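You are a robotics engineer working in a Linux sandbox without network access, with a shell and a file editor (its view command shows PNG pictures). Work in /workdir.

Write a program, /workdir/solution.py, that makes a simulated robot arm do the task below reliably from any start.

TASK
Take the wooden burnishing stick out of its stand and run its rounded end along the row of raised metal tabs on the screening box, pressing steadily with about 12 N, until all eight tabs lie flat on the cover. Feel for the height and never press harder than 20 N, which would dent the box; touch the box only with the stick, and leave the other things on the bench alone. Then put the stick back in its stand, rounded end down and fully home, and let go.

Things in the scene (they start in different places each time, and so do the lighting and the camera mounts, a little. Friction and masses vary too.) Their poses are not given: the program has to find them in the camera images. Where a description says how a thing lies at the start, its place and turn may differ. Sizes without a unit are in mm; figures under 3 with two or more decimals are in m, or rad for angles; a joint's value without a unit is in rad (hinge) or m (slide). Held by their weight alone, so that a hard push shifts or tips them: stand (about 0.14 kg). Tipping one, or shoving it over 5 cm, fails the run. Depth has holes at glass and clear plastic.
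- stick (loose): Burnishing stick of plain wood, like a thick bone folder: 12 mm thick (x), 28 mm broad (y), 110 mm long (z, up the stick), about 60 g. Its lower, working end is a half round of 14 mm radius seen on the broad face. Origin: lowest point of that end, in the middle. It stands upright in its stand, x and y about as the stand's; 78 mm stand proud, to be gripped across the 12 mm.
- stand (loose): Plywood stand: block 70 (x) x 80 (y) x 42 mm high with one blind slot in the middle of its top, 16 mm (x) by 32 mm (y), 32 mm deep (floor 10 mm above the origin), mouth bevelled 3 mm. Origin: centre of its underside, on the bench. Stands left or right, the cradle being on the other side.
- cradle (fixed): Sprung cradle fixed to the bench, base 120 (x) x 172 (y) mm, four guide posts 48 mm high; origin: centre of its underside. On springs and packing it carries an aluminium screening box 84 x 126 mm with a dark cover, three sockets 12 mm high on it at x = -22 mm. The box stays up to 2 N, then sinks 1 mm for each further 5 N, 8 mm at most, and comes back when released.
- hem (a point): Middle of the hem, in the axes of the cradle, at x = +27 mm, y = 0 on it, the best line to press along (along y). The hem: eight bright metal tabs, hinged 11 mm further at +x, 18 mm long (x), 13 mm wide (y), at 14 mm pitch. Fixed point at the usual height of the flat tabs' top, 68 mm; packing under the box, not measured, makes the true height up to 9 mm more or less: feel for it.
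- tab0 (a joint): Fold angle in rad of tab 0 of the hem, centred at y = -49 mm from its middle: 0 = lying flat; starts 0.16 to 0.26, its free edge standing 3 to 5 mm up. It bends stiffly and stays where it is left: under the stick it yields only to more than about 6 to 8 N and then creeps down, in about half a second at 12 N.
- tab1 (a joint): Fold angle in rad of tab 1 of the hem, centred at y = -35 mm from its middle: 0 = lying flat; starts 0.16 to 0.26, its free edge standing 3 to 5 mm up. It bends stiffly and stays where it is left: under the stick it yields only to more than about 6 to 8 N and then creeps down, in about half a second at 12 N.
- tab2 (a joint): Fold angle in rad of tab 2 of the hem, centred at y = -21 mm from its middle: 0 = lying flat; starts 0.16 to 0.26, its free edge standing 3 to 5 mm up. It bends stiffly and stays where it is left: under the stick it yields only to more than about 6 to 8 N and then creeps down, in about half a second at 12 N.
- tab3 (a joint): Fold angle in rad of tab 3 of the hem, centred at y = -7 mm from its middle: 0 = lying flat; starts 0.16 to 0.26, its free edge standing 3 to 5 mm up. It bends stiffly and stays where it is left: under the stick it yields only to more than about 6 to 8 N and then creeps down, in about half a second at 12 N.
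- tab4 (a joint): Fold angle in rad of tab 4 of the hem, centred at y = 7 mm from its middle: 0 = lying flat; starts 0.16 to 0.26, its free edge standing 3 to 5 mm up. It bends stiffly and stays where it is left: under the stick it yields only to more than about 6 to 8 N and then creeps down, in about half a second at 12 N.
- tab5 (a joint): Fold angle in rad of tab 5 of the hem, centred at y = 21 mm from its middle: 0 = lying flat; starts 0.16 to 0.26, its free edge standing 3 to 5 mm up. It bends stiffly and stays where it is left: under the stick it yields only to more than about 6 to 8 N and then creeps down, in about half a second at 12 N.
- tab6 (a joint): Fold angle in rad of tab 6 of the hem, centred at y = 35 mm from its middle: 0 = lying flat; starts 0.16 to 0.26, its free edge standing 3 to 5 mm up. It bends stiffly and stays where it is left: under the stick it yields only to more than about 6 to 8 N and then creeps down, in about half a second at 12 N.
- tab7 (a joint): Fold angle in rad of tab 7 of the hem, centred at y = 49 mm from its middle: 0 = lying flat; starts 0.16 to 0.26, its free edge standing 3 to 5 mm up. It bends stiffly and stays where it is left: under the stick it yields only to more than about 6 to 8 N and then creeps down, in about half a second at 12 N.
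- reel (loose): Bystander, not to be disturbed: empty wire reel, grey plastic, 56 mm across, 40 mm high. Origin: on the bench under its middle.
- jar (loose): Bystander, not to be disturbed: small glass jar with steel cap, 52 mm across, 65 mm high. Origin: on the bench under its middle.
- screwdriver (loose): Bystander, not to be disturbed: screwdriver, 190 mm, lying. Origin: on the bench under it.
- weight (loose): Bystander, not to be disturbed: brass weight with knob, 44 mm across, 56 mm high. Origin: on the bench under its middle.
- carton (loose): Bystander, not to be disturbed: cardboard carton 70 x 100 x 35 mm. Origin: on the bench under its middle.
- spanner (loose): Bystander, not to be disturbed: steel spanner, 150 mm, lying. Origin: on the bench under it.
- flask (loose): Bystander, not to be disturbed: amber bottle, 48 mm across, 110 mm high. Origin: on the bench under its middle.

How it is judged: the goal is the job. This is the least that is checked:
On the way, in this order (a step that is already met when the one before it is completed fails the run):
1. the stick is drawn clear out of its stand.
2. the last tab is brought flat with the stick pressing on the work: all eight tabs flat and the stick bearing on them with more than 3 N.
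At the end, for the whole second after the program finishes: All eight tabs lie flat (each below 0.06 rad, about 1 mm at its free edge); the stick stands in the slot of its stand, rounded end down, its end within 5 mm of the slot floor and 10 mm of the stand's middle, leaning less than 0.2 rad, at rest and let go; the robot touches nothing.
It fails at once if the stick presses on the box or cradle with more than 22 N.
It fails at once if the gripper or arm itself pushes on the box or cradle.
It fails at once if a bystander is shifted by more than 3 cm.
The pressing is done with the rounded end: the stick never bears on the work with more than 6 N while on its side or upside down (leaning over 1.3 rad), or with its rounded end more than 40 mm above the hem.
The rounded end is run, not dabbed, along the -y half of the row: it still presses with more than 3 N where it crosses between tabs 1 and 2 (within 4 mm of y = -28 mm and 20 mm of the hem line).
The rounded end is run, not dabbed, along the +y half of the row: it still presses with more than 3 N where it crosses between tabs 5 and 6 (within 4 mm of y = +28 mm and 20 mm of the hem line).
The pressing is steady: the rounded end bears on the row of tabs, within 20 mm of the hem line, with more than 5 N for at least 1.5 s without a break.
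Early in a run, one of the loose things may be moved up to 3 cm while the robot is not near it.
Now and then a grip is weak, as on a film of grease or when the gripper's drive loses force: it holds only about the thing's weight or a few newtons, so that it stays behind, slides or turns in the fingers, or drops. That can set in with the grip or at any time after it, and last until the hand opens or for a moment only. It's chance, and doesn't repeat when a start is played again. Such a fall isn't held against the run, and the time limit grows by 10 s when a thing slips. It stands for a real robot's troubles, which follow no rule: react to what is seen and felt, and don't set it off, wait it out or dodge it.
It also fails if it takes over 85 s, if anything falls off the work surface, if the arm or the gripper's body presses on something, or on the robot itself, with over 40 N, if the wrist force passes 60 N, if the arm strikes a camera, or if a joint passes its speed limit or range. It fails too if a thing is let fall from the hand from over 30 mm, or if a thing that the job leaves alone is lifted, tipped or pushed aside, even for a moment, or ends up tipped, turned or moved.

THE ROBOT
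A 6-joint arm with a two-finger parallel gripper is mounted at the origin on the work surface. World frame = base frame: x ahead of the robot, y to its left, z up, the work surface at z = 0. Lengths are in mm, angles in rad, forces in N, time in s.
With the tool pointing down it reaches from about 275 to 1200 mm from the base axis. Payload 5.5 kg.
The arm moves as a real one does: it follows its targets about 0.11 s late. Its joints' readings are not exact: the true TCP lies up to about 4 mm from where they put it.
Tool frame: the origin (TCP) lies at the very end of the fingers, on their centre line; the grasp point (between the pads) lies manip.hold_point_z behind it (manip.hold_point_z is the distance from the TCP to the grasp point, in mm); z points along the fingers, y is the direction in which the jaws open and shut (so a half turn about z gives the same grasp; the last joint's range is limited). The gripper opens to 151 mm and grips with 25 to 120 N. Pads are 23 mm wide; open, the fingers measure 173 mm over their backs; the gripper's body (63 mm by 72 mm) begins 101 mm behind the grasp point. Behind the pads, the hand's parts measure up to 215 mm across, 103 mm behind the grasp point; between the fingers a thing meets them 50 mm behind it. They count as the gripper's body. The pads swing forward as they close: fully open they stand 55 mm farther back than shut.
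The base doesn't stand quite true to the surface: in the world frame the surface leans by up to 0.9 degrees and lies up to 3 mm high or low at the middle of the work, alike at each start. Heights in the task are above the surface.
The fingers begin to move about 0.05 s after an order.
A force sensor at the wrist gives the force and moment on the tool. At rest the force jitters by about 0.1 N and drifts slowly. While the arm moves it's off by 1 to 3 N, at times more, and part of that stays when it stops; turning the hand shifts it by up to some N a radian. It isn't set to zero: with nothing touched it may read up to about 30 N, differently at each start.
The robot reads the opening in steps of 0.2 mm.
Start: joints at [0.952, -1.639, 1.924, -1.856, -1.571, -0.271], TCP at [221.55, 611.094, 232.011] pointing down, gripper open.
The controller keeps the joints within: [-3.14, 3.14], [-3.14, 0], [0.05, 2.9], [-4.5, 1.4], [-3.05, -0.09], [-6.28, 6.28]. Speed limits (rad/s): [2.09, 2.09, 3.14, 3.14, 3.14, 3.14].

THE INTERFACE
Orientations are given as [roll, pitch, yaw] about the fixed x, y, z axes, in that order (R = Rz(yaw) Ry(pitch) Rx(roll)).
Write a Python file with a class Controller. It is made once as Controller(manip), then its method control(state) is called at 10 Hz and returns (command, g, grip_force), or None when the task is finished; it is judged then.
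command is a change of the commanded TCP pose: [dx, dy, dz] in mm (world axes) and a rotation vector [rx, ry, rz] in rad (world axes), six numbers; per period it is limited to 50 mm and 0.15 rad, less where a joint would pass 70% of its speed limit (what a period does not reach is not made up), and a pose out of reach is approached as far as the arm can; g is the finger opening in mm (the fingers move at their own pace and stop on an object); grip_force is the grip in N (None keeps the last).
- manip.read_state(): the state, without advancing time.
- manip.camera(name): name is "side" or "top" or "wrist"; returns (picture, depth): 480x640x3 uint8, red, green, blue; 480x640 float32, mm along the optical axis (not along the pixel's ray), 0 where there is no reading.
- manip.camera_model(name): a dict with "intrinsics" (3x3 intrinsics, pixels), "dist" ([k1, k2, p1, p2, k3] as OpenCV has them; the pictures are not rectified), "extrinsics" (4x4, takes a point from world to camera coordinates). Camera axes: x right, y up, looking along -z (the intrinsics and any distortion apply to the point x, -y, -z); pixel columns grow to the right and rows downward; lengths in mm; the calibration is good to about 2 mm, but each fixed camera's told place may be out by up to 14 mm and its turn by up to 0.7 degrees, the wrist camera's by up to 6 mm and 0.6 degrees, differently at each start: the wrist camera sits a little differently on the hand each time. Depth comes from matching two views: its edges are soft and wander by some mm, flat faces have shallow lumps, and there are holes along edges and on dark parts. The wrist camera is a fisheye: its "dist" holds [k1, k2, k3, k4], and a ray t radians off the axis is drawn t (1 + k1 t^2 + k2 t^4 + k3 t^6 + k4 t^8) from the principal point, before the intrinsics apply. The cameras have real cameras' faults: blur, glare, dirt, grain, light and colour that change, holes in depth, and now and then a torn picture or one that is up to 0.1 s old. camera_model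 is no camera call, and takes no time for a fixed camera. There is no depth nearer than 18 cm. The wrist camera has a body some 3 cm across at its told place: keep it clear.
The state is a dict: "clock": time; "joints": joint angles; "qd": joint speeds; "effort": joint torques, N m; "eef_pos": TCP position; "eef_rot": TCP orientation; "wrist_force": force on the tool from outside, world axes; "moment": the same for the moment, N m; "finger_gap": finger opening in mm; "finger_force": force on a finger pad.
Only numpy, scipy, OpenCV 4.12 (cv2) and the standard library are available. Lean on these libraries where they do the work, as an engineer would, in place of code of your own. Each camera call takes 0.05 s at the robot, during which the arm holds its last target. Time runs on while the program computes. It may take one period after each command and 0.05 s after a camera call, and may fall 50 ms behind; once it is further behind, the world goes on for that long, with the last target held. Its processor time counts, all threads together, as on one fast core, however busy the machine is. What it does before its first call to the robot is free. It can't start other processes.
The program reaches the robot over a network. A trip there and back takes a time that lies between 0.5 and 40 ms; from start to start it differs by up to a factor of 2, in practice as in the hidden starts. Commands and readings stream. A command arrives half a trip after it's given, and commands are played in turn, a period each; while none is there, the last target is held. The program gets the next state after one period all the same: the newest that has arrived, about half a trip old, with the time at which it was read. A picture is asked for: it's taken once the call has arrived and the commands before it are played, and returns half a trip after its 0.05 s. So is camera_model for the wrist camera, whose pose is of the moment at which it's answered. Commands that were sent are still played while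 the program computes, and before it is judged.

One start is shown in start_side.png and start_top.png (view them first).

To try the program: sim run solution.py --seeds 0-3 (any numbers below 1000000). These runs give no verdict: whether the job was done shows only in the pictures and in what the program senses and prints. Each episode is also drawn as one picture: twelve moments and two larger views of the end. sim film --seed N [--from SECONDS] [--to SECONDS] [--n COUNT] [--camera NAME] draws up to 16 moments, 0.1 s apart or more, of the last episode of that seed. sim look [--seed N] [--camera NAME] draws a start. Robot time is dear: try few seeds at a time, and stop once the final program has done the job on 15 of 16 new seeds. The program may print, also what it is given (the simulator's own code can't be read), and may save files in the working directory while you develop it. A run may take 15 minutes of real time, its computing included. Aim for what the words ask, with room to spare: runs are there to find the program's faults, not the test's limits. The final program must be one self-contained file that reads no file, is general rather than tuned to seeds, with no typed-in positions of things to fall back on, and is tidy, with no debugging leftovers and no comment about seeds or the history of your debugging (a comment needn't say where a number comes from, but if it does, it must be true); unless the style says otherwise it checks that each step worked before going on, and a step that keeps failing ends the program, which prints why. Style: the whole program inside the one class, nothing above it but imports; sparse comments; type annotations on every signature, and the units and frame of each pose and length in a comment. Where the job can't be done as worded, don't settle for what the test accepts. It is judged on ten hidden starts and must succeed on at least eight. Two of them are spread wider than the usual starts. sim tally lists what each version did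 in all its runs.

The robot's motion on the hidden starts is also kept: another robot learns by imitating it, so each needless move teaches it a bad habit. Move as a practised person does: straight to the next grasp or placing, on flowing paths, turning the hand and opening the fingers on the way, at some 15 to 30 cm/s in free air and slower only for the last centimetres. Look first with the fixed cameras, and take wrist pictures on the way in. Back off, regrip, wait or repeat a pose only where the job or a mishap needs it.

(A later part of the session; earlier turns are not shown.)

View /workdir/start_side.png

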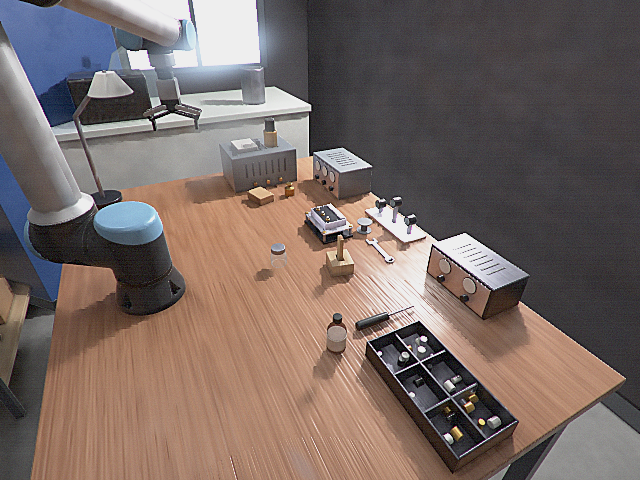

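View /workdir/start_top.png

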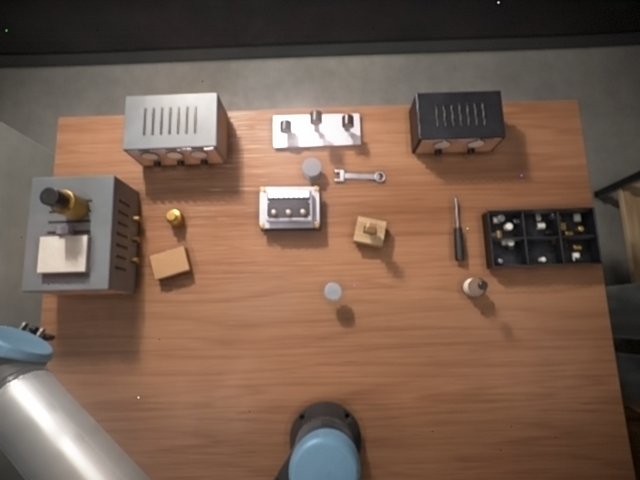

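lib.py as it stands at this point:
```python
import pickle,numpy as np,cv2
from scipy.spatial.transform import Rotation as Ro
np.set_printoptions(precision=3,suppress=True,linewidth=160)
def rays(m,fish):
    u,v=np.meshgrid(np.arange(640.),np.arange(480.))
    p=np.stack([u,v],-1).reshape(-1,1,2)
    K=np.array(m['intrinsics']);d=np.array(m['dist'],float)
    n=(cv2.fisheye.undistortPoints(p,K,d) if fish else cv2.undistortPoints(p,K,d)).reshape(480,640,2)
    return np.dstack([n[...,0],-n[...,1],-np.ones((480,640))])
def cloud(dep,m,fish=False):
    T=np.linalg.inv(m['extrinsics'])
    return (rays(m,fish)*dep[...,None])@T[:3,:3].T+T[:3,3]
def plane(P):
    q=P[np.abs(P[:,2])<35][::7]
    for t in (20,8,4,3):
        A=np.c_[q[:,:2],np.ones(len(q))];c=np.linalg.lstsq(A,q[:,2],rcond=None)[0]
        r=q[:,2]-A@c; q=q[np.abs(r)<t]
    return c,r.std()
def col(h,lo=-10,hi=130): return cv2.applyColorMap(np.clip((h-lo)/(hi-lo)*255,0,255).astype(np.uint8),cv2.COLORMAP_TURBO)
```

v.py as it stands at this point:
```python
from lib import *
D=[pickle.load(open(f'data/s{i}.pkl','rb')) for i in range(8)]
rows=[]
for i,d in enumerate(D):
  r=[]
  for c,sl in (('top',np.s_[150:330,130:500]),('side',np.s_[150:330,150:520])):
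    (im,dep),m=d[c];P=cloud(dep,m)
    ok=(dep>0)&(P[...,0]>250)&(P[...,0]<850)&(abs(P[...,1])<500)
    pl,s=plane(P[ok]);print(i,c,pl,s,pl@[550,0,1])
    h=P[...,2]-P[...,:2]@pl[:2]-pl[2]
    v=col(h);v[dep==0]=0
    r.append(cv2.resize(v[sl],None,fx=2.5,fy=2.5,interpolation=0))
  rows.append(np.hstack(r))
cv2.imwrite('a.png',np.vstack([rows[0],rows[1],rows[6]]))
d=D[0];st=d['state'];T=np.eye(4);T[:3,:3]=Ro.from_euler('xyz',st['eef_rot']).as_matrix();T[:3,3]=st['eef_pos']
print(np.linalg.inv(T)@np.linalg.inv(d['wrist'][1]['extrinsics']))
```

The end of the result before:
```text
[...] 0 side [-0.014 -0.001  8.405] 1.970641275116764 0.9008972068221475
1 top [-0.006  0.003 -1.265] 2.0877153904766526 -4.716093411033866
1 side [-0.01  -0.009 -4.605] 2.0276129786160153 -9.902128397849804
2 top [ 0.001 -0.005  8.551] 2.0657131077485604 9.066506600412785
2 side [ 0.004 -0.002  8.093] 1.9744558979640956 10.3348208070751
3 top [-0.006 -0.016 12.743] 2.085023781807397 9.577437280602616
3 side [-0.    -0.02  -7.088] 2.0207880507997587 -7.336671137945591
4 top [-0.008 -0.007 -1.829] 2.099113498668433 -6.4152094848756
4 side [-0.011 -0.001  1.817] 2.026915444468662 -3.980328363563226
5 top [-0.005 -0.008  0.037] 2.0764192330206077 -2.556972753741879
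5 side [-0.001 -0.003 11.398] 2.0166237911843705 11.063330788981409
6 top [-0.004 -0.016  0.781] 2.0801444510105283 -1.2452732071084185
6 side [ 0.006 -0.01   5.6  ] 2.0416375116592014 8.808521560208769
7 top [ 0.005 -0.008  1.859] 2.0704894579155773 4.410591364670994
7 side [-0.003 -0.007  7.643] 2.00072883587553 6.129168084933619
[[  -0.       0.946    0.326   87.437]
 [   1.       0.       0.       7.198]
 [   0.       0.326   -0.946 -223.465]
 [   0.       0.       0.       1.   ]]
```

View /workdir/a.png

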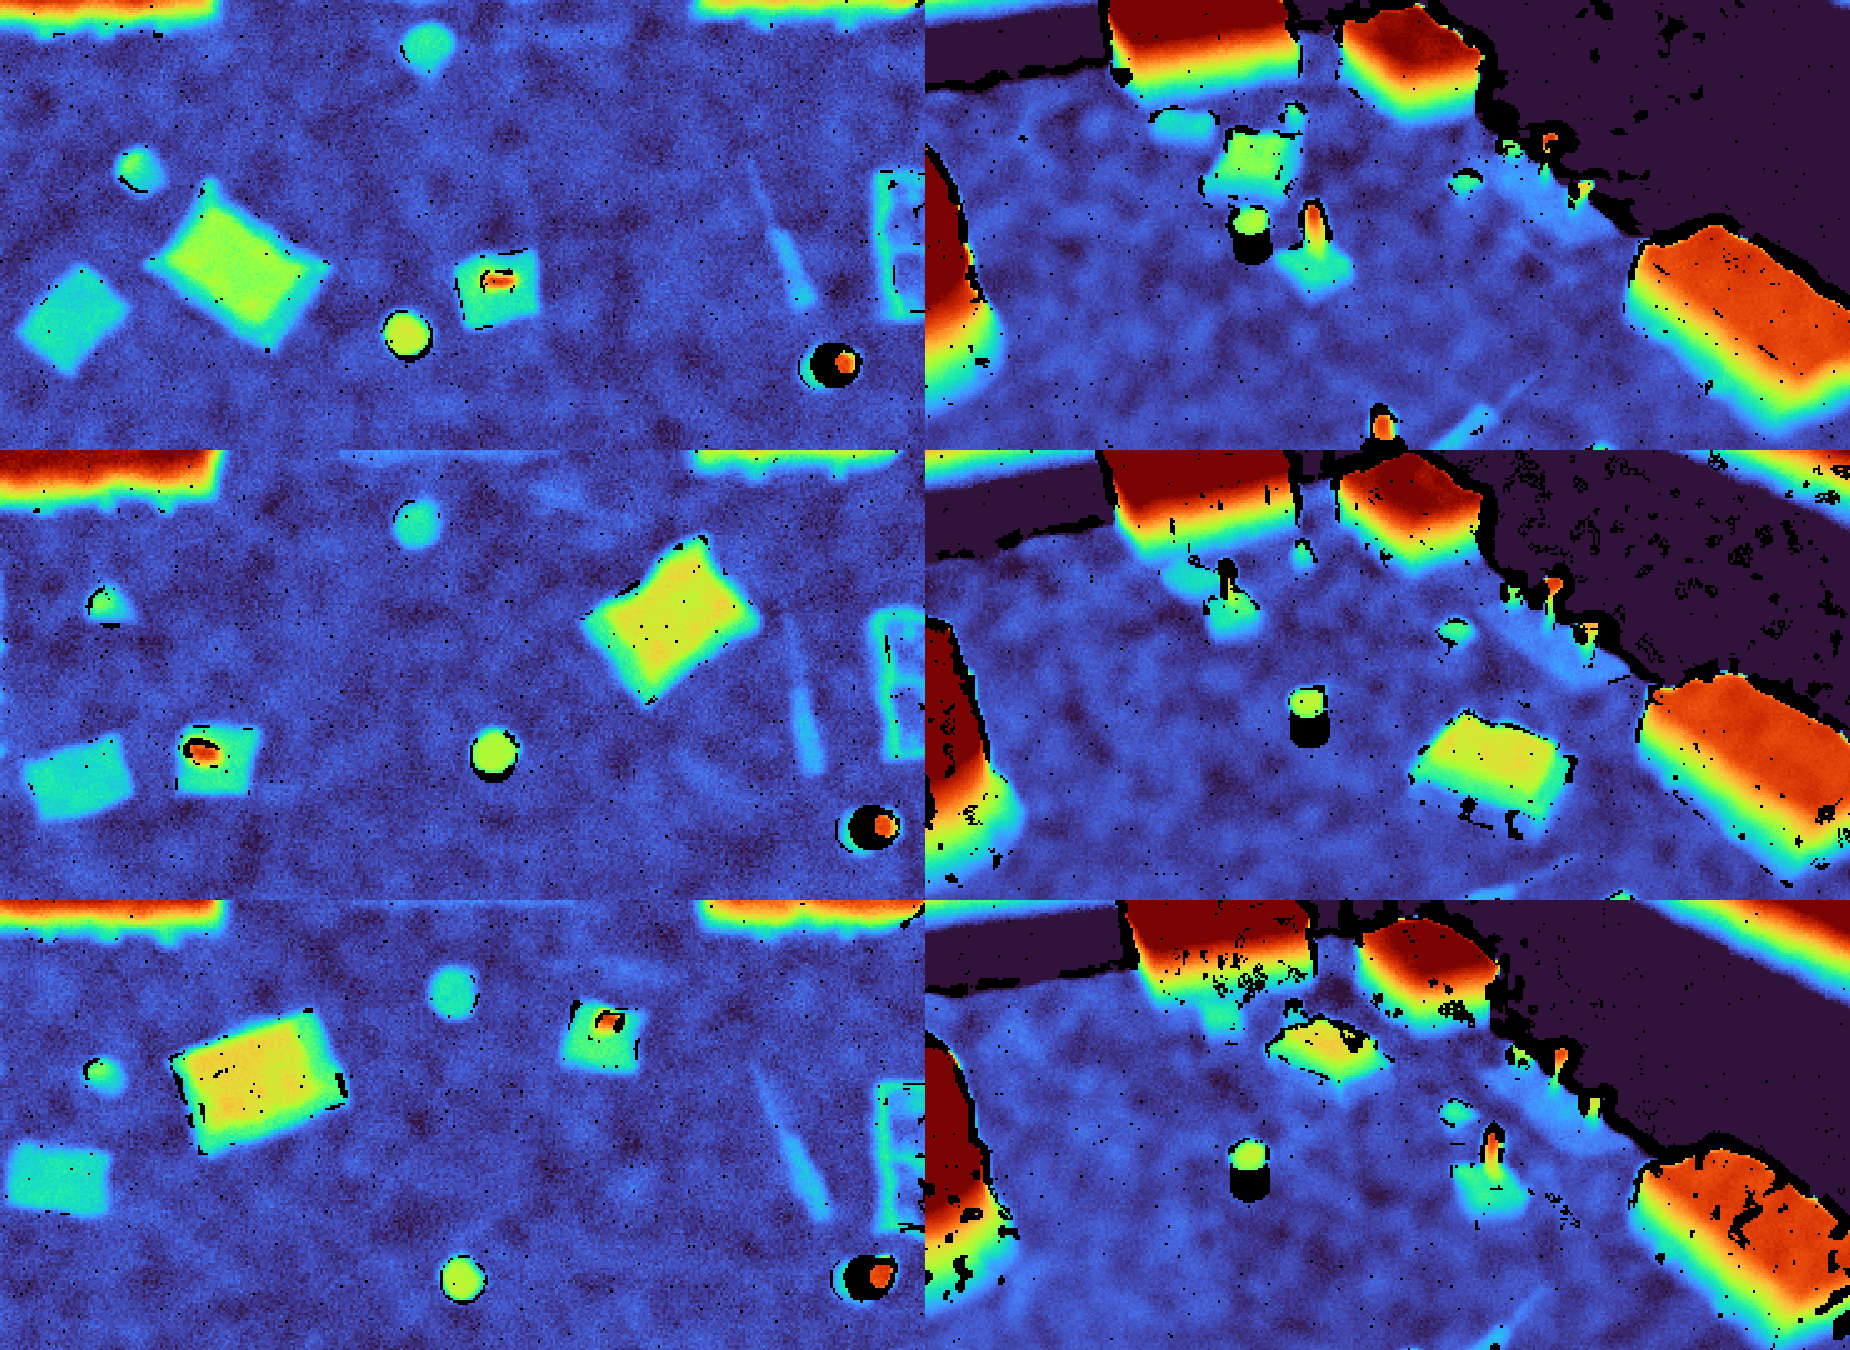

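```bash
cd /workdir; cat > coarse.py <<'E'
from lib import *
import time
C=4.;X0,Y0,NX,NY=200,-640,200,320
def hmap(P,h):
    i=((P[:,0]-X0)/C+.5).astype(int);j=((P[:,1]-Y0)/C+.5).astype(int)
    ok=(i>=0)&(i<NX)&(j>=0)&(j<NY)
    H=np.full((NX,NY),-99,np.float32);np.maximum.at(H,(i[ok],j[ok]),h[ok].astype(np.float32));return H
def match(top,low,hx,hy,gap,ring,extra=0):
    n=int(np.hypot(hx+gap+ring,hy+gap+ring)/C)+1
    gx,gy=np.mgrid[-n:n+1,-n:n+1]*C
    best=None;S=[]
    yaws=np.radians(np.arange(-90,90,7.5))
    for a in yaws:
        u=abs(gx*np.cos(a)+gy*np.sin(a))-hx;v=abs(-gx*np.sin(a)+gy*np.cos(a))-hy
        d=np.maximum(u,v)
        k1=np.clip(.5-d/C,0,1).astype(np.float32);k2=(np.clip(.5+(d-gap)/C,0,1)*(d<gap+ring)).astype(np.float32)
        S.append(cv2.filter2D(top,-1,k1/k1.sum())+cv2.filter2D(low,-1,k2/k2.sum())+extra)
    S=np.array(S);k,i,j=np.unravel_index(S.argmax(),S.shape);s=S.max()
    M=S.max(0);M[max(i-20,0):i+20,max(j-20,0):j+20]=0
    return np.array([X0+i*C,Y0+j*C,yaws[k],s,M.max()])
def survey(top,side):
    Hs=[]
    for (im,dep),m in (side,top):
        P=cloud(dep,m)[dep>0];P=P[(P[:,0]>X0)&(P[:,0]<1000)&(abs(P[:,1])<640)]
        pl,s=plane(P);Hs.append(hmap(P,P[:,2]-P[:,:2]@pl[:2]-pl[2]))
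    Hside,H=Hs
    f=lambda m:m.astype(np.float32)
    cr=match(f((H>52)&(H<95)),f((H<25)),42,63,28,10)
    tall=cv2.dilate(f((H>75)&(H<135)),np.ones((7,7)))*.25+cv2.dilate(f((Hside>75)&(Hside<135)),np.ones((15,15)))*.25
    st=match(f((H>30)&(H<55)),f((H<25)),35,40,0,12,tall)
    return cr,st,pl,H
if __name__=='__main__':
    o=[]
    for i in range(8):
        d=pickle.load(open(f'data/s{i}.pkl','rb'));t=time.process_time()
        cr,st,pl,H=survey(d['top'],d['side']);print(i,cr,st,time.process_time()-t);o.append(col(H,-10,300))
    cv2.imwrite('a.png',cv2.resize(np.vstack([np.hstack(o[:2]),np.hstack(o[2:4])]),None,fx=2.5,fy=2.5,interpolation=0))
E
python3 coarse.py
```

View /workdir/a.png

```text
0 [508.    236.     -0.654   1.832   1.161] [484.    -44.      0.131   2.101   1.582] 0.48209077499999997
1 [ 596.    -224.       0.654    1.971    1.171] [460.    292.     -0.131   2.036   1.658] 0.384784958
2 [628.    120.      0.      1.978   1.23 ] [ 620.    -148.      -0.393    2.033    1.609] 0.37315611400000015
3 [ 564.    -224.       0.262    1.974    1.214] [492.    128.     -0.393   2.105   1.622] 0.3679273909999998
4 [468.    264.     -0.131   1.992   1.21 ] [ 640.    -196.      -0.262    2.072    1.592] 0.36881718100000027
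5 [ 592.    -204.       0.131    1.976    1.253] [460.    288.     -0.393   2.093   1.566] 0.38032876699999996
6 [596.    216.      0.393   1.977   1.165] [ 656.    -168.      -0.262    2.045    1.622] 0.3849585580000001
7 [ 556.    -236.      -0.524    1.961    1.155] [560.    280.      0.262   2.035   1.614] 0.3887699200000001
```

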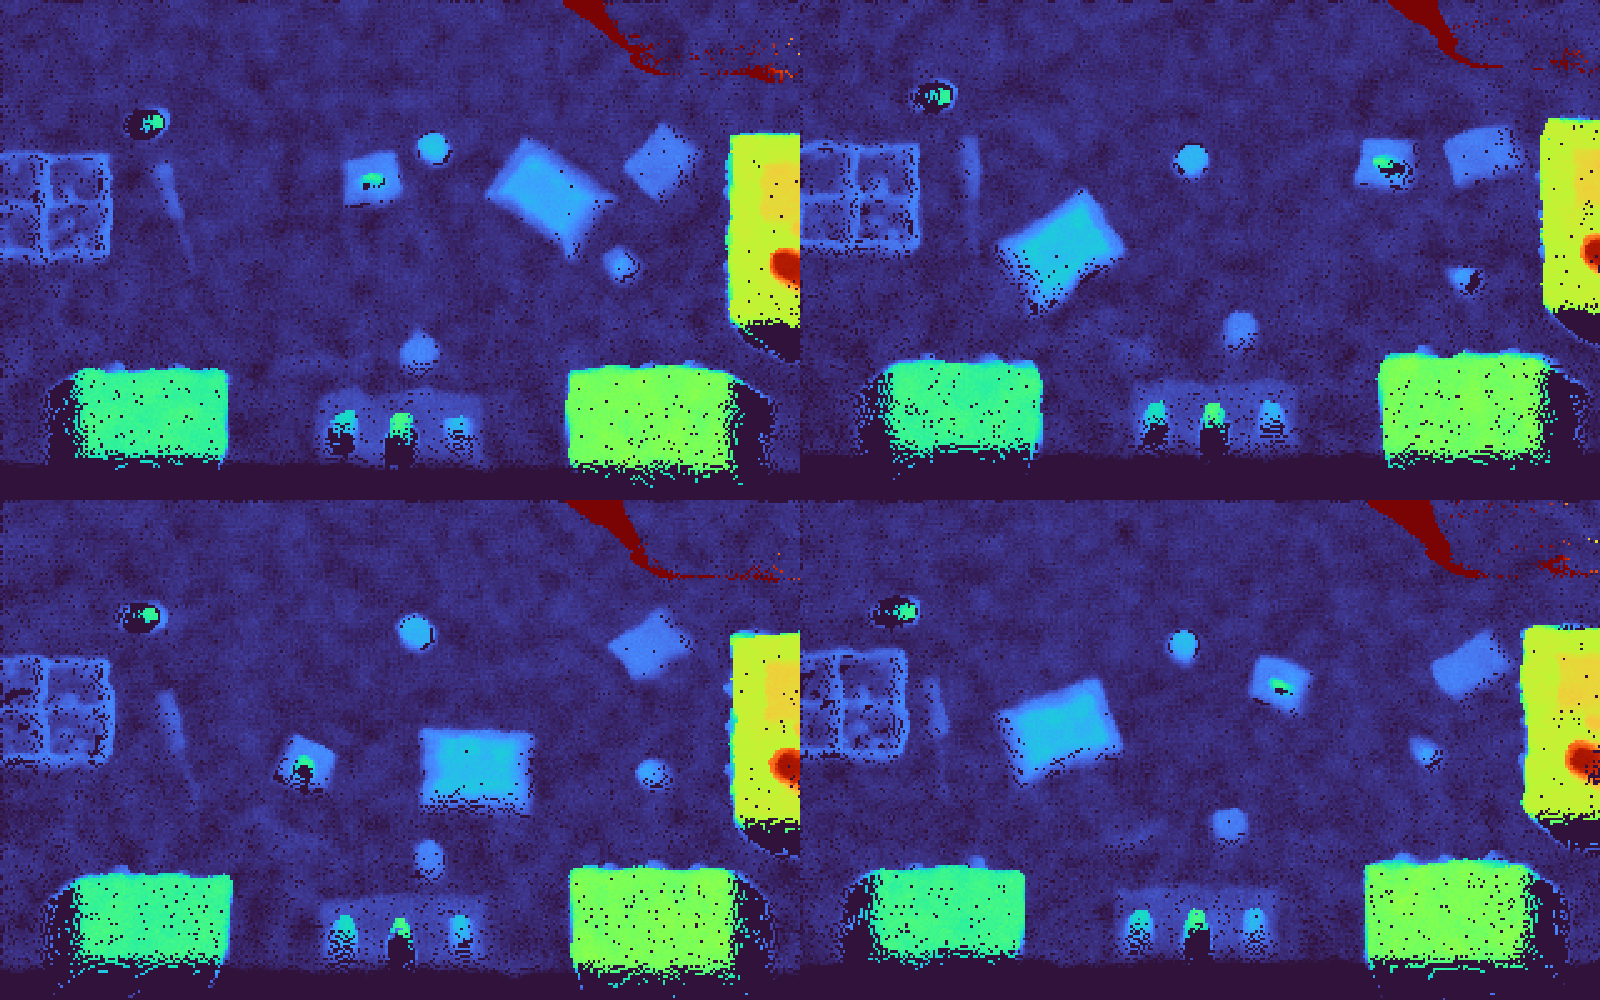

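```bash
cd /workdir; (cat lib.py; sed -e '1d' -e '/^if __name__/,$d' coarse.py; cat <<'E'
class Controller:
    def __init__(s,m): s.m=m;s.gen=s.run();s.g=50;s.log=[]
    def control(s,st):
        s.st=st;s.log.append(st);return next(s.gen,None)
    def move(s,p,yaw,v=250):
        p=np.array(p,float);n=int(max(np.linalg.norm(p-s.p)/v*15,abs(yaw-s.yaw)*15,4));p0,y0=s.p.copy(),s.yaw
        for i in range(1,n+4):
            t=min(i/n,1);t=t*t*(3-2*t);q=p0+(p-p0)*t;y=y0+(yaw-y0)*t
            c=[*(q-s.p),0,0,y-s.yaw];s.p,s.yaw=q,y;yield c,s.g,100
    def snap(s,n):
        s.d[n]=(s.m.camera('wrist'),s.m.camera_model('wrist'),s.m.read_state())
    def run(s):
        s.d=d={c:(s.m.camera(c),s.m.camera_model(c)) for c in('top','side')};s.snap('start')
        cr,st,pl,H=survey(d['top'],d['side']);d['cr'],d['st']=cr,st
        s.p=np.array(s.st['eef_pos']);s.yaw=s.st['eef_rot'][2]
        yield from s.move([*st[:2],220],st[2]+np.pi/2);s.snap('s220')
        yield from s.move([*st[:2],145],st[2]+np.pi/2);s.snap('s145')
        s.g=12
        yield from s.move([*cr[:2],190],cr[2]+np.pi/2);s.snap('c190')
        yield from s.move([*cr[:2],150],cr[2]+np.pi/2);s.snap('c150')
        d['log']=s.log
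        k=int(abs(d['top'][1]['extrinsics'][0][3])*1000);print(k)
        pickle.dump(d,open(f'data/e{k}.pkl','wb'))
E
) > explore.py; sim run explore.py --seeds 0-3
cat > v.py <<'E'
from lib import *
rows=[]
for k in (16158,24432,28383):
    d=pickle.load(open(f'data/e{k}.pkl','rb'))
    rows.append(np.hstack([d[n][0][0][:,:,::-1] for n in('s220','s145','c150')]))
cv2.imwrite('a.png',np.vstack(rows))
E
python3 v.py
```

View /workdir/a.png

```text
seed 0: ran (10.32 s, 0.47 s of it while the program computed)
  peaks (forces smoothed over 0.04 s; joint_speed as a share of its limit): {'wrist_N': 2.59, 'joint_speed': 0.38}
  printed:
    16158
seed 1: ran (9.92 s, 0.48 s of it while the program computed)
  peaks (forces smoothed over 0.04 s; joint_speed as a share of its limit): {'wrist_N': 2.56, 'joint_speed': 0.26}
  printed:
    24432
seed 2: ran (11.26 s, 0.5 s of it while the program computed)
  peaks (forces smoothed over 0.04 s; joint_speed as a share of its limit): {'wrist_N': 2.59, 'joint_speed': 0.26}
  printed:
    28383
seed 3: ran (9.82 s, 0.47 s of it while the program computed)
  peaks (forces smoothed over 0.04 s; joint_speed as a share of its limit): {'wrist_N': 2.6, 'joint_speed': 0.28}
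  printed:
    14116
seed 0 drawn, picture: /workdir/pics/film_12_0.png
seed 1 drawn, picture: /workdir/pics/film_12_1.png
seed 2 drawn, picture: /workdir/pics/film_12_2.png
seed 3 drawn, picture: /workdir/pics/film_12_3.png
4 run
```

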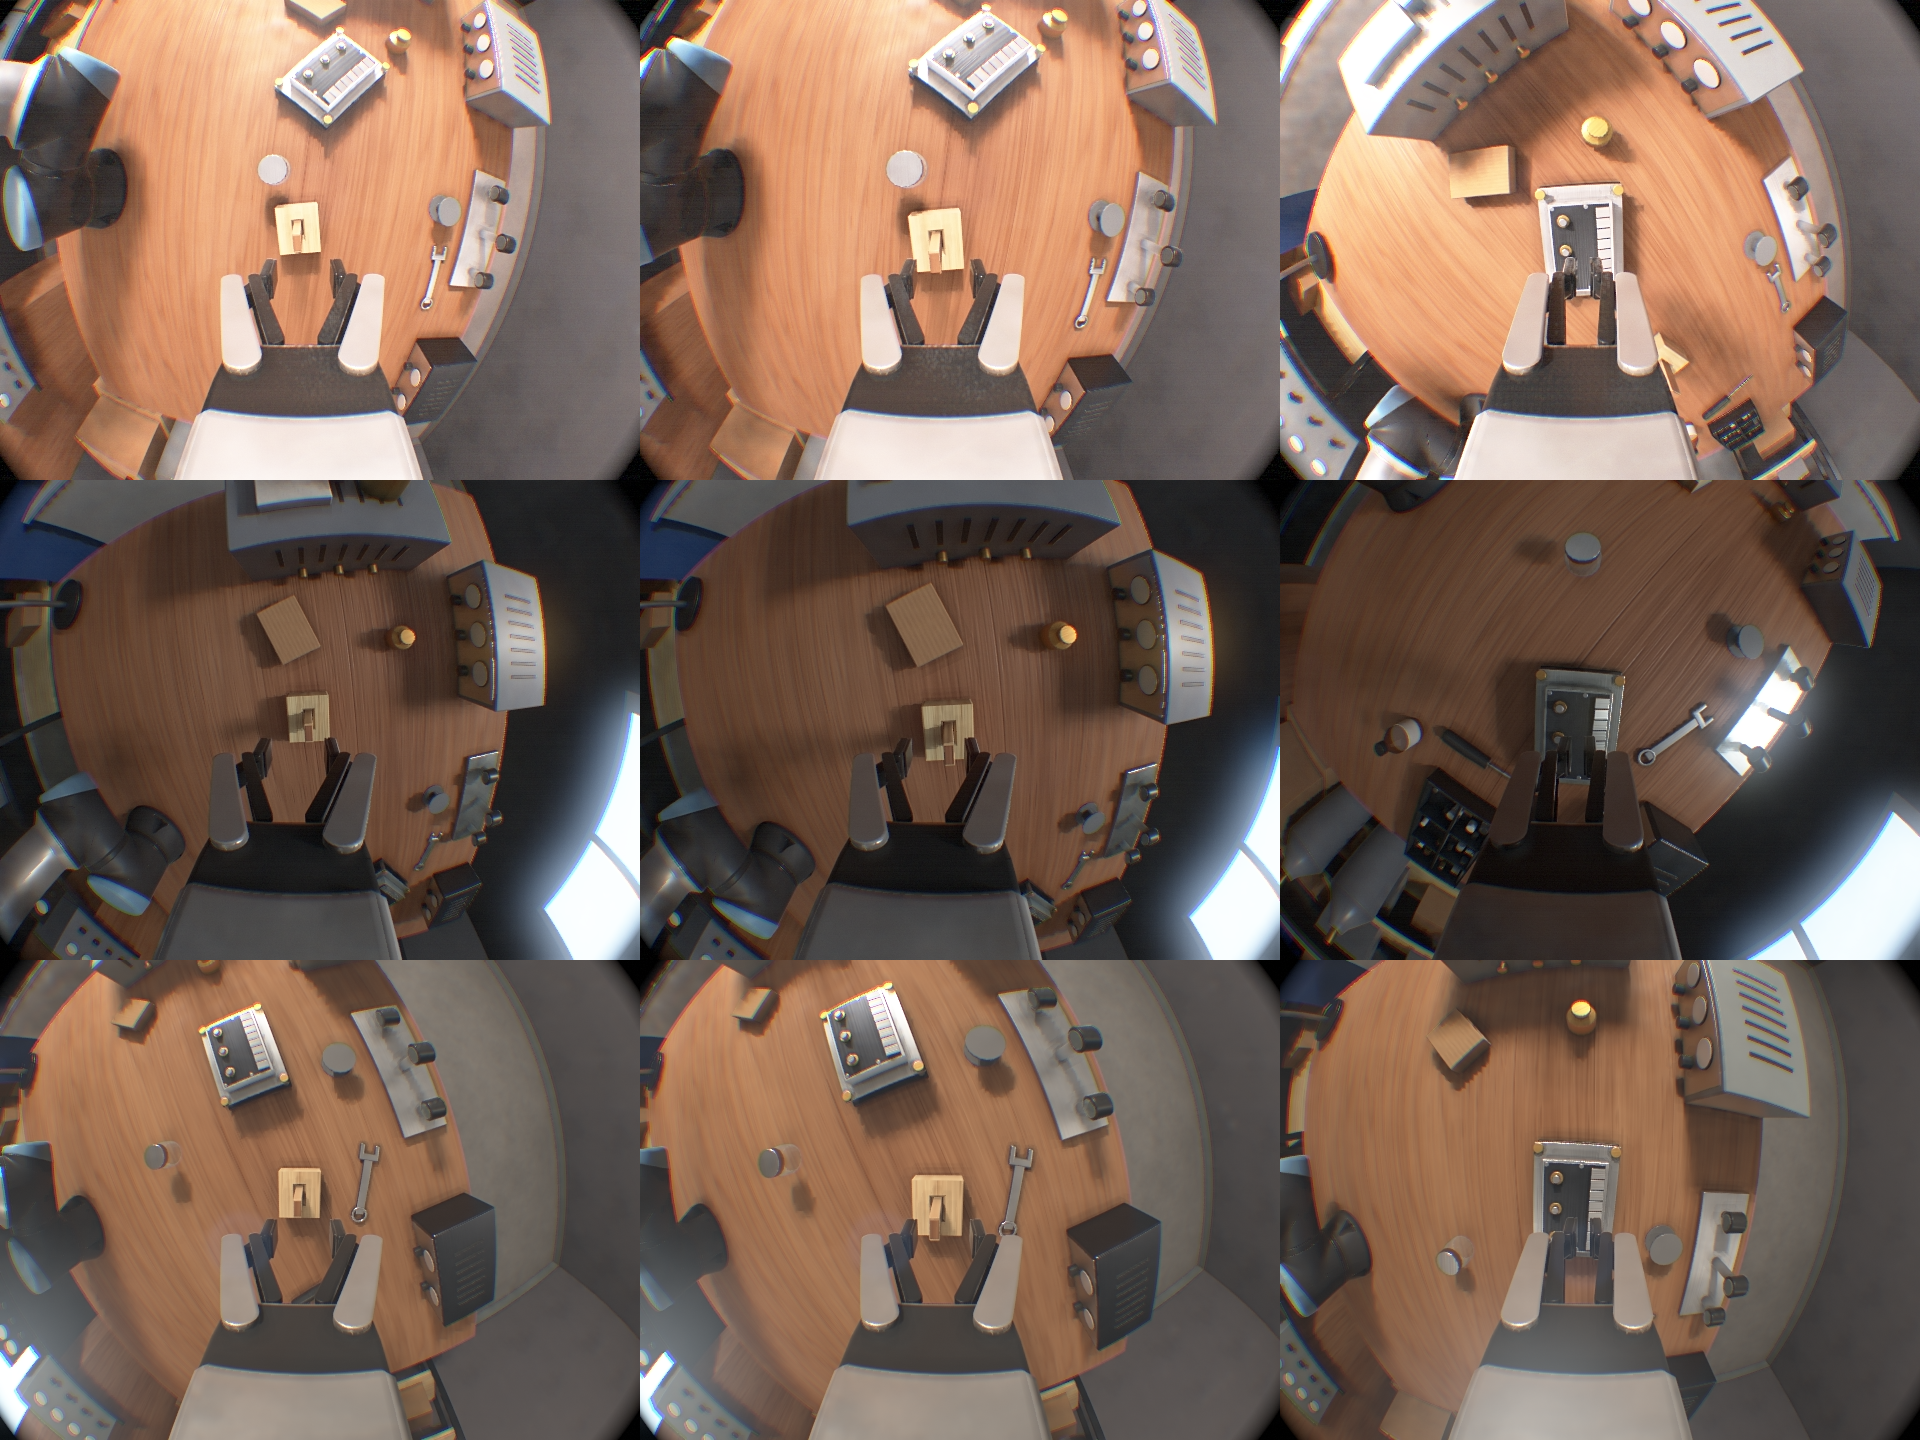

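```bash
cd /workdir; cat > v.py <<'E'
from lib import *
rows=[]
for k in (16158,24432,28383,14116):
    d=pickle.load(open(f'data/e{k}.pkl','rb'));r=[]
    for n in ('start','s220','s145','c190','c150'):
        (im,dep),m,st=d[n];P=cloud(dep,m,True)
        u,v=np.meshgrid(np.arange(640.),np.arange(480.))
        ok=(dep>0)&(np.hypot(u-308,v-200)<170);pl,s=plane(P[ok]);print(k,n,pl,s,pl@[*st['eef_pos'][:2],1])
        T=np.eye(4);T[:3,:3]=Ro.from_euler('xyz',st['eef_rot']).as_matrix();T[:3,3]=st['eef_pos']
        print('    ',(np.linalg.inv(T)@np.linalg.inv(m['extrinsics']))[:3,3])
        if n in('s145','c190'):
            h=P[...,2]-P[...,:2]@pl[:2]-pl[2];c=col(h,-10,170);c[dep==0]=0
            sl=np.s_[170:320,235:385]
            r+=[cv2.resize(im[sl][:,:,::-1],None,fx=3.2,fy=3.2,interpolation=cv2.INTER_CUBIC),cv2.resize(c[sl],None,fx=3.2,fy=3.2,interpolation=0)]
    rows.append(np.hstack(r))
cv2.imwrite('a.png',np.vstack(rows))
for s in d['log'][:60]: print(round(s['clock'],3),s['eef_pos'],s['wrist_force'],s['moment'],s['finger_gap'])
E
python3 v.py
```

View /workdir/a.png

```text
16158 start [-0.013 -0.011  8.459] 1.0144882082793492 -0.940267387737558
     [  87.411    7.193 -223.466]
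16158 s220 [-0.016 -0.013  9.862] 1.0485246680397642 2.6864853895447975
     [  87.419    7.185 -223.445]
16158 s145 [-0.016 -0.014  9.929] 0.9389593763225452 2.9272367528190744
     [  87.427    7.192 -223.407]
16158 c190 [-0.016 -0.008 10.213] 0.998904549590602 0.49522155808617185
     [  87.407    7.196 -223.439]
16158 c150 [-0.016 -0.008 10.454] 0.9321914368131263 0.6476828867597781
     [  87.429    7.187 -223.467]
24432 start [-0.008 -0.013 10.459] 0.9989911857449917 0.548620533411091
     [  87.413    7.201 -223.423]
24432 s220 [-0.01  -0.014 10.198] 1.0074968162419822 1.631202168234795
     [  87.42     7.206 -223.458]
24432 s145 [-0.01  -0.014 10.033] 0.9195522177580591 1.5519101759652116
     [  87.42     7.189 -223.414]
24432 c190 [-0.008 -0.014  6.467] 1.020995519407877 4.830626926074485
     [  87.408    7.205 -223.438]
24432 c150 [-0.008 -0.014  6.338] 0.980079385456378 4.82295039814438
     [  87.444    7.21  -223.441]
28383 start [ 0.    -0.013  9.062] 1.0150995372278178 1.2113175874972901
     [  87.419    7.203 -223.444]
28383 s220 [-0.004 -0.012  5.404] 1.0665624239144875 4.744910532218416
     [  87.412    7.225 -223.402]
28383 s145 [-0.004 -0.012  4.828] 0.9912902652442934 4.273752114614967
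     [  87.41     7.236 -223.475]
28383 c190 [-0.002 -0.011  5.448] 1.0129419606738994 2.530564773369573
     [  87.422    7.2   -223.414]
28383 c150 [-0.002 -0.011  5.057] 0.9613658024528081 2.2602970405358684
     [  87.434    7.203 -223.413]
14116 start [-0.01  -0.013 12.387] 0.996656455348105 2.321588621033655
     [  87.427    7.217 -223.429]
14116 s220 [-0.014 -0.012 12.75 ] 1.0306400359152172 4.464299403931122
     [  87.409    7.209 -223.404]
14116 s145 [-0.014 -0.012 12.538] 0.9105218067532423 4.33369959015543
     [  87.42     7.19  -223.421]
14116 c190 [-0.012 -0.014 10.401] 1.027042166361973 6.7643209537883555
     [  87.431    7.198 -223.441]
14116 c150 [-0.012 -0.014 10.338] 0.9632884333324393 6.6504032810670015
     [  87.425    7.195 -223.419]
0.0 [221.527 611.11  232.008] [2.072 0.06  0.326] [-0.002 -0.027 -0.011] 150.809
0.817 [221.646 610.992 232.029] [1.96  0.25  0.451] [ 0.039  0.001 -0.017] 148.65800000000002
0.917 [222.183 609.967 231.944] [ 1.538  0.888 -0.118] [ 0.084  0.022 -0.017] 137.66400000000002
1.017 [223.883 606.913 231.877] [ 1.735  0.942 -0.089] [ 0.086  0.027 -0.012] 122.846
1.117 [226.885 601.596 231.733] [ 2.422  0.794 -0.62 ] [ 0.087  0.022 -0.019] 104.921
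1.217 [231.139 594.013 231.562] [ 1.375  0.382 -0.453] [ 0.09   0.009 -0.021] 84.845
1.317 [236.586 584.353 231.364] [1.588 0.587 0.155] [ 0.077  0.015 -0.009] 68.593
1.417 [243.11  572.812 231.099] [2.221 0.529 0.122] [ 0.067  0.015 -0.01 ] 52.58
1.517 [250.537 559.424 230.699] [ 1.241 -0.08  -0.473] [ 0.067  0.011 -0.019] 49.951
1.617 [258.93  544.558 230.402] [1.568 0.443 0.831] [ 0.064  0.013 -0.015] 49.951
1.717 [268.111 528.251 229.985] [2.652 0.07  1.213] [ 0.044  0.005 -0.018] 49.951
1.817 [277.967 510.691 229.578] [ 1.976  0.205 -0.05 ] [ 0.037  0.006 -0.019] 49.951
1.917 [288.488 492.043 229.161] [ 2.228 -0.409 -0.757] [ 0.04   0.004 -0.008] 49.951
2.017 [299.455 472.391 228.636] [1.569 1.158 0.752] [ 0.028  0.006 -0.009] 49.951
2.117 [310.903 452.016 228.12 ] [ 1.01  -0.119  0.759] [ 0.013 -0.007 -0.019] 49.951
2.217 [322.67  431.002 227.592] [1.919 0.094 0.505] [ 0.02   0.006 -0.013] 49.951
2.317 [334.722 409.542 227.068] [ 2.747 -0.264 -0.272] [ 0.001 -0.002 -0.009] 49.951
2.417 [346.949 387.774 226.547] [ 1.53  -0.561  1.806] [ 0.001 -0.009 -0.007] 49.951
2.517 [359.227 365.846 225.967] [ 1.108 -0.177  0.411] [-0.003 -0.018 -0.009] 49.951
2.617 [371.418 344.03  225.392] [ 1.822  0.215 -0.881] [-0.005 -0.014 -0.01 ] 49.951
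2.717 [383.593 322.317 224.873] [ 2.564  0.327 -0.349] [-0.009 -0.02  -0.017] 49.951
2.817 [395.485 301.018 224.314] [2.096 0.178 0.054] [-0.016 -0.024 -0.008] 49.951
2.917 [407.201 280.207 223.885] [ 1.699  0.153 -0.744] [-0.021 -0.022 -0.01 ] 49.951
3.017 [418.423 260.044 223.299] [ 1.85 -0.6  -0.21] [-0.036 -0.031 -0.02 ] 49.951
3.117 [429.198 240.731 222.83 ] [ 0.925  0.292 -0.046] [-0.04  -0.035 -0.02 ] 49.951
3.217 [439.429 222.372 222.355] [ 2.01  -1.301  0.391] [-0.045 -0.043 -0.02 ] 49.951
3.317 [449.04  205.2   221.932] [ 2.842 -0.978  0.355] [-0.056 -0.035 -0.007] 49.951
3.417 [457.879 189.328 221.545] [1.885 0.03  0.235] [-0.056 -0.05  -0.015] 49.951
3.517 [465.867 174.949 221.14 ] [1.812 0.024 0.342] [-0.061 -0.048 -0.014] 49.951
3.617 [472.99  162.208 220.877] [ 2.253 -0.434 -0.211] [-0.068 -0.054 -0.017] 49.951
3.717 [479.088 151.243 220.579] [ 2.457 -0.541  0.407] [-0.067 -0.06  -0.014] 49.951
3.817 [484.073 142.272 220.389] [ 3.168 -0.165  0.486] [-0.075 -0.054 -0.01 ] 49.951
3.917 [487.892 135.418 220.206] [2.697 0.037 0.453] [-0.087 -0.076 -0.012] 49.951
4.017 [490.446 130.856 220.096] [ 2.782 -0.73   0.053] [-0.089 -0.07  -0.018] 49.951
4.117 [491.639 128.64  219.991] [ 2.163 -0.456  0.22 ] [-0.061 -0.049 -0.009] 49.951
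4.217 [491.978 128.072 219.98 ] [2.157 0.015 0.072] [-0.011 -0.021 -0.003] 49.951
4.317 [492.02  127.98  220.008] [ 2.034 -0.091  0.195] [ 0.005 -0.015 -0.005] 49.951
4.517 [492.199 127.983 219.392] [1.684 0.324 1.916] [-0.001 -0.019 -0.008] 49.951
4.617 [492.635 127.944 210.922] [1.907 0.066 2.983] [ 0.01  -0.003 -0.017] 49.951
4.717 [492.846 127.893 190.518] [2.226 0.75  0.586] [ 0.005 -0.004 -0.022] 49.951
4.817 [492.269 127.982 165.935] [ 1.621  0.498 -2.694] [ 0.003 -0.001 -0.009] 49.951
4.917 [491.546 128.009 149.942] [ 1.832  0.168 -3.091] [-0.002 -0.004 -0.024] 49.951
5.017 [491.558 128.005 145.427] [ 2.096 -0.064 -0.654] [ 0.003 -0.019 -0.022] 49.951
5.117 [491.878 127.989 144.98 ] [ 2.407 -0.2    0.13 ] [ 0.004 -0.025 -0.006] 49.951
5.317 [492.049 127.826 145.002] [2.114 0.082 0.206] [ 0.071 -0.017 -0.009] 47.322
5.417 [492.404 126.026 145.269] [1.871 0.884 0.05 ] [ 0.146  0.013 -0.013] 31.787000000000003
5.517 [493.455 120.715 145.916] [ 1.688  1.212 -0.377] [ 0.15   0.005 -0.018] 15.774
5.617 [495.4   111.505 147.091] [ 2.069  0.941 -0.163] [ 0.147  0.02  -0.016] 11.950000000000001
5.717 [498.07   98.77  148.735] [1.418 1.694 1.069] [ 0.116  0.017 -0.017] 11.950000000000001
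5.817 [501.365  82.904 150.766] [ 2.322  0.488 -0.348] [ 0.11   0.009 -0.021] 11.950000000000001
5.917 [505.234  64.378 153.183] [ 0.464  1.249 -0.065] [ 0.084  0.022 -0.014] 11.950000000000001
6.017 [509.498  43.669 155.795] [ 1.566  0.138 -0.605] [ 0.074  0.01  -0.008] 11.950000000000001
6.117 [514.136  21.194 158.696] [ 2.363 -0.529  0.272] [ 0.054  0.016 -0.009] 11.950000000000001
6.217 [519.029  -2.577 161.69 ] [0.552 0.41  0.142] [ 0.036  0.013 -0.008] 11.950000000000001
6.317 [524.069 -27.16  164.869] [ 1.073  0.634 -0.451] [ 0.025  0.003 -0.013] 11.950000000000001
6.417 [529.182 -52.153 168.089] [ 2.415  0.705 -0.661] [-0.001 -0.005 -0.013] 11.950000000000001
6.517 [534.287 -77.077 171.28 ] [ 0.89  -0.297 -0.42 ] [-0.018 -0.013 -0.002] 11.950000000000001
6.617 [ 539.241 -101.496  174.393] [2.131 0.547 0.661] [-0.031 -0.016 -0.018] 11.950000000000001
6.717 [ 544.022 -124.899  177.42 ] [ 1.647  0.356 -0.135] [-0.051 -0.025 -0.017] 11.950000000000001
6.817 [ 548.439 -146.818  180.167] [ 1.846 -0.56   0.132] [-0.071 -0.026 -0.011] 11.950000000000001
```

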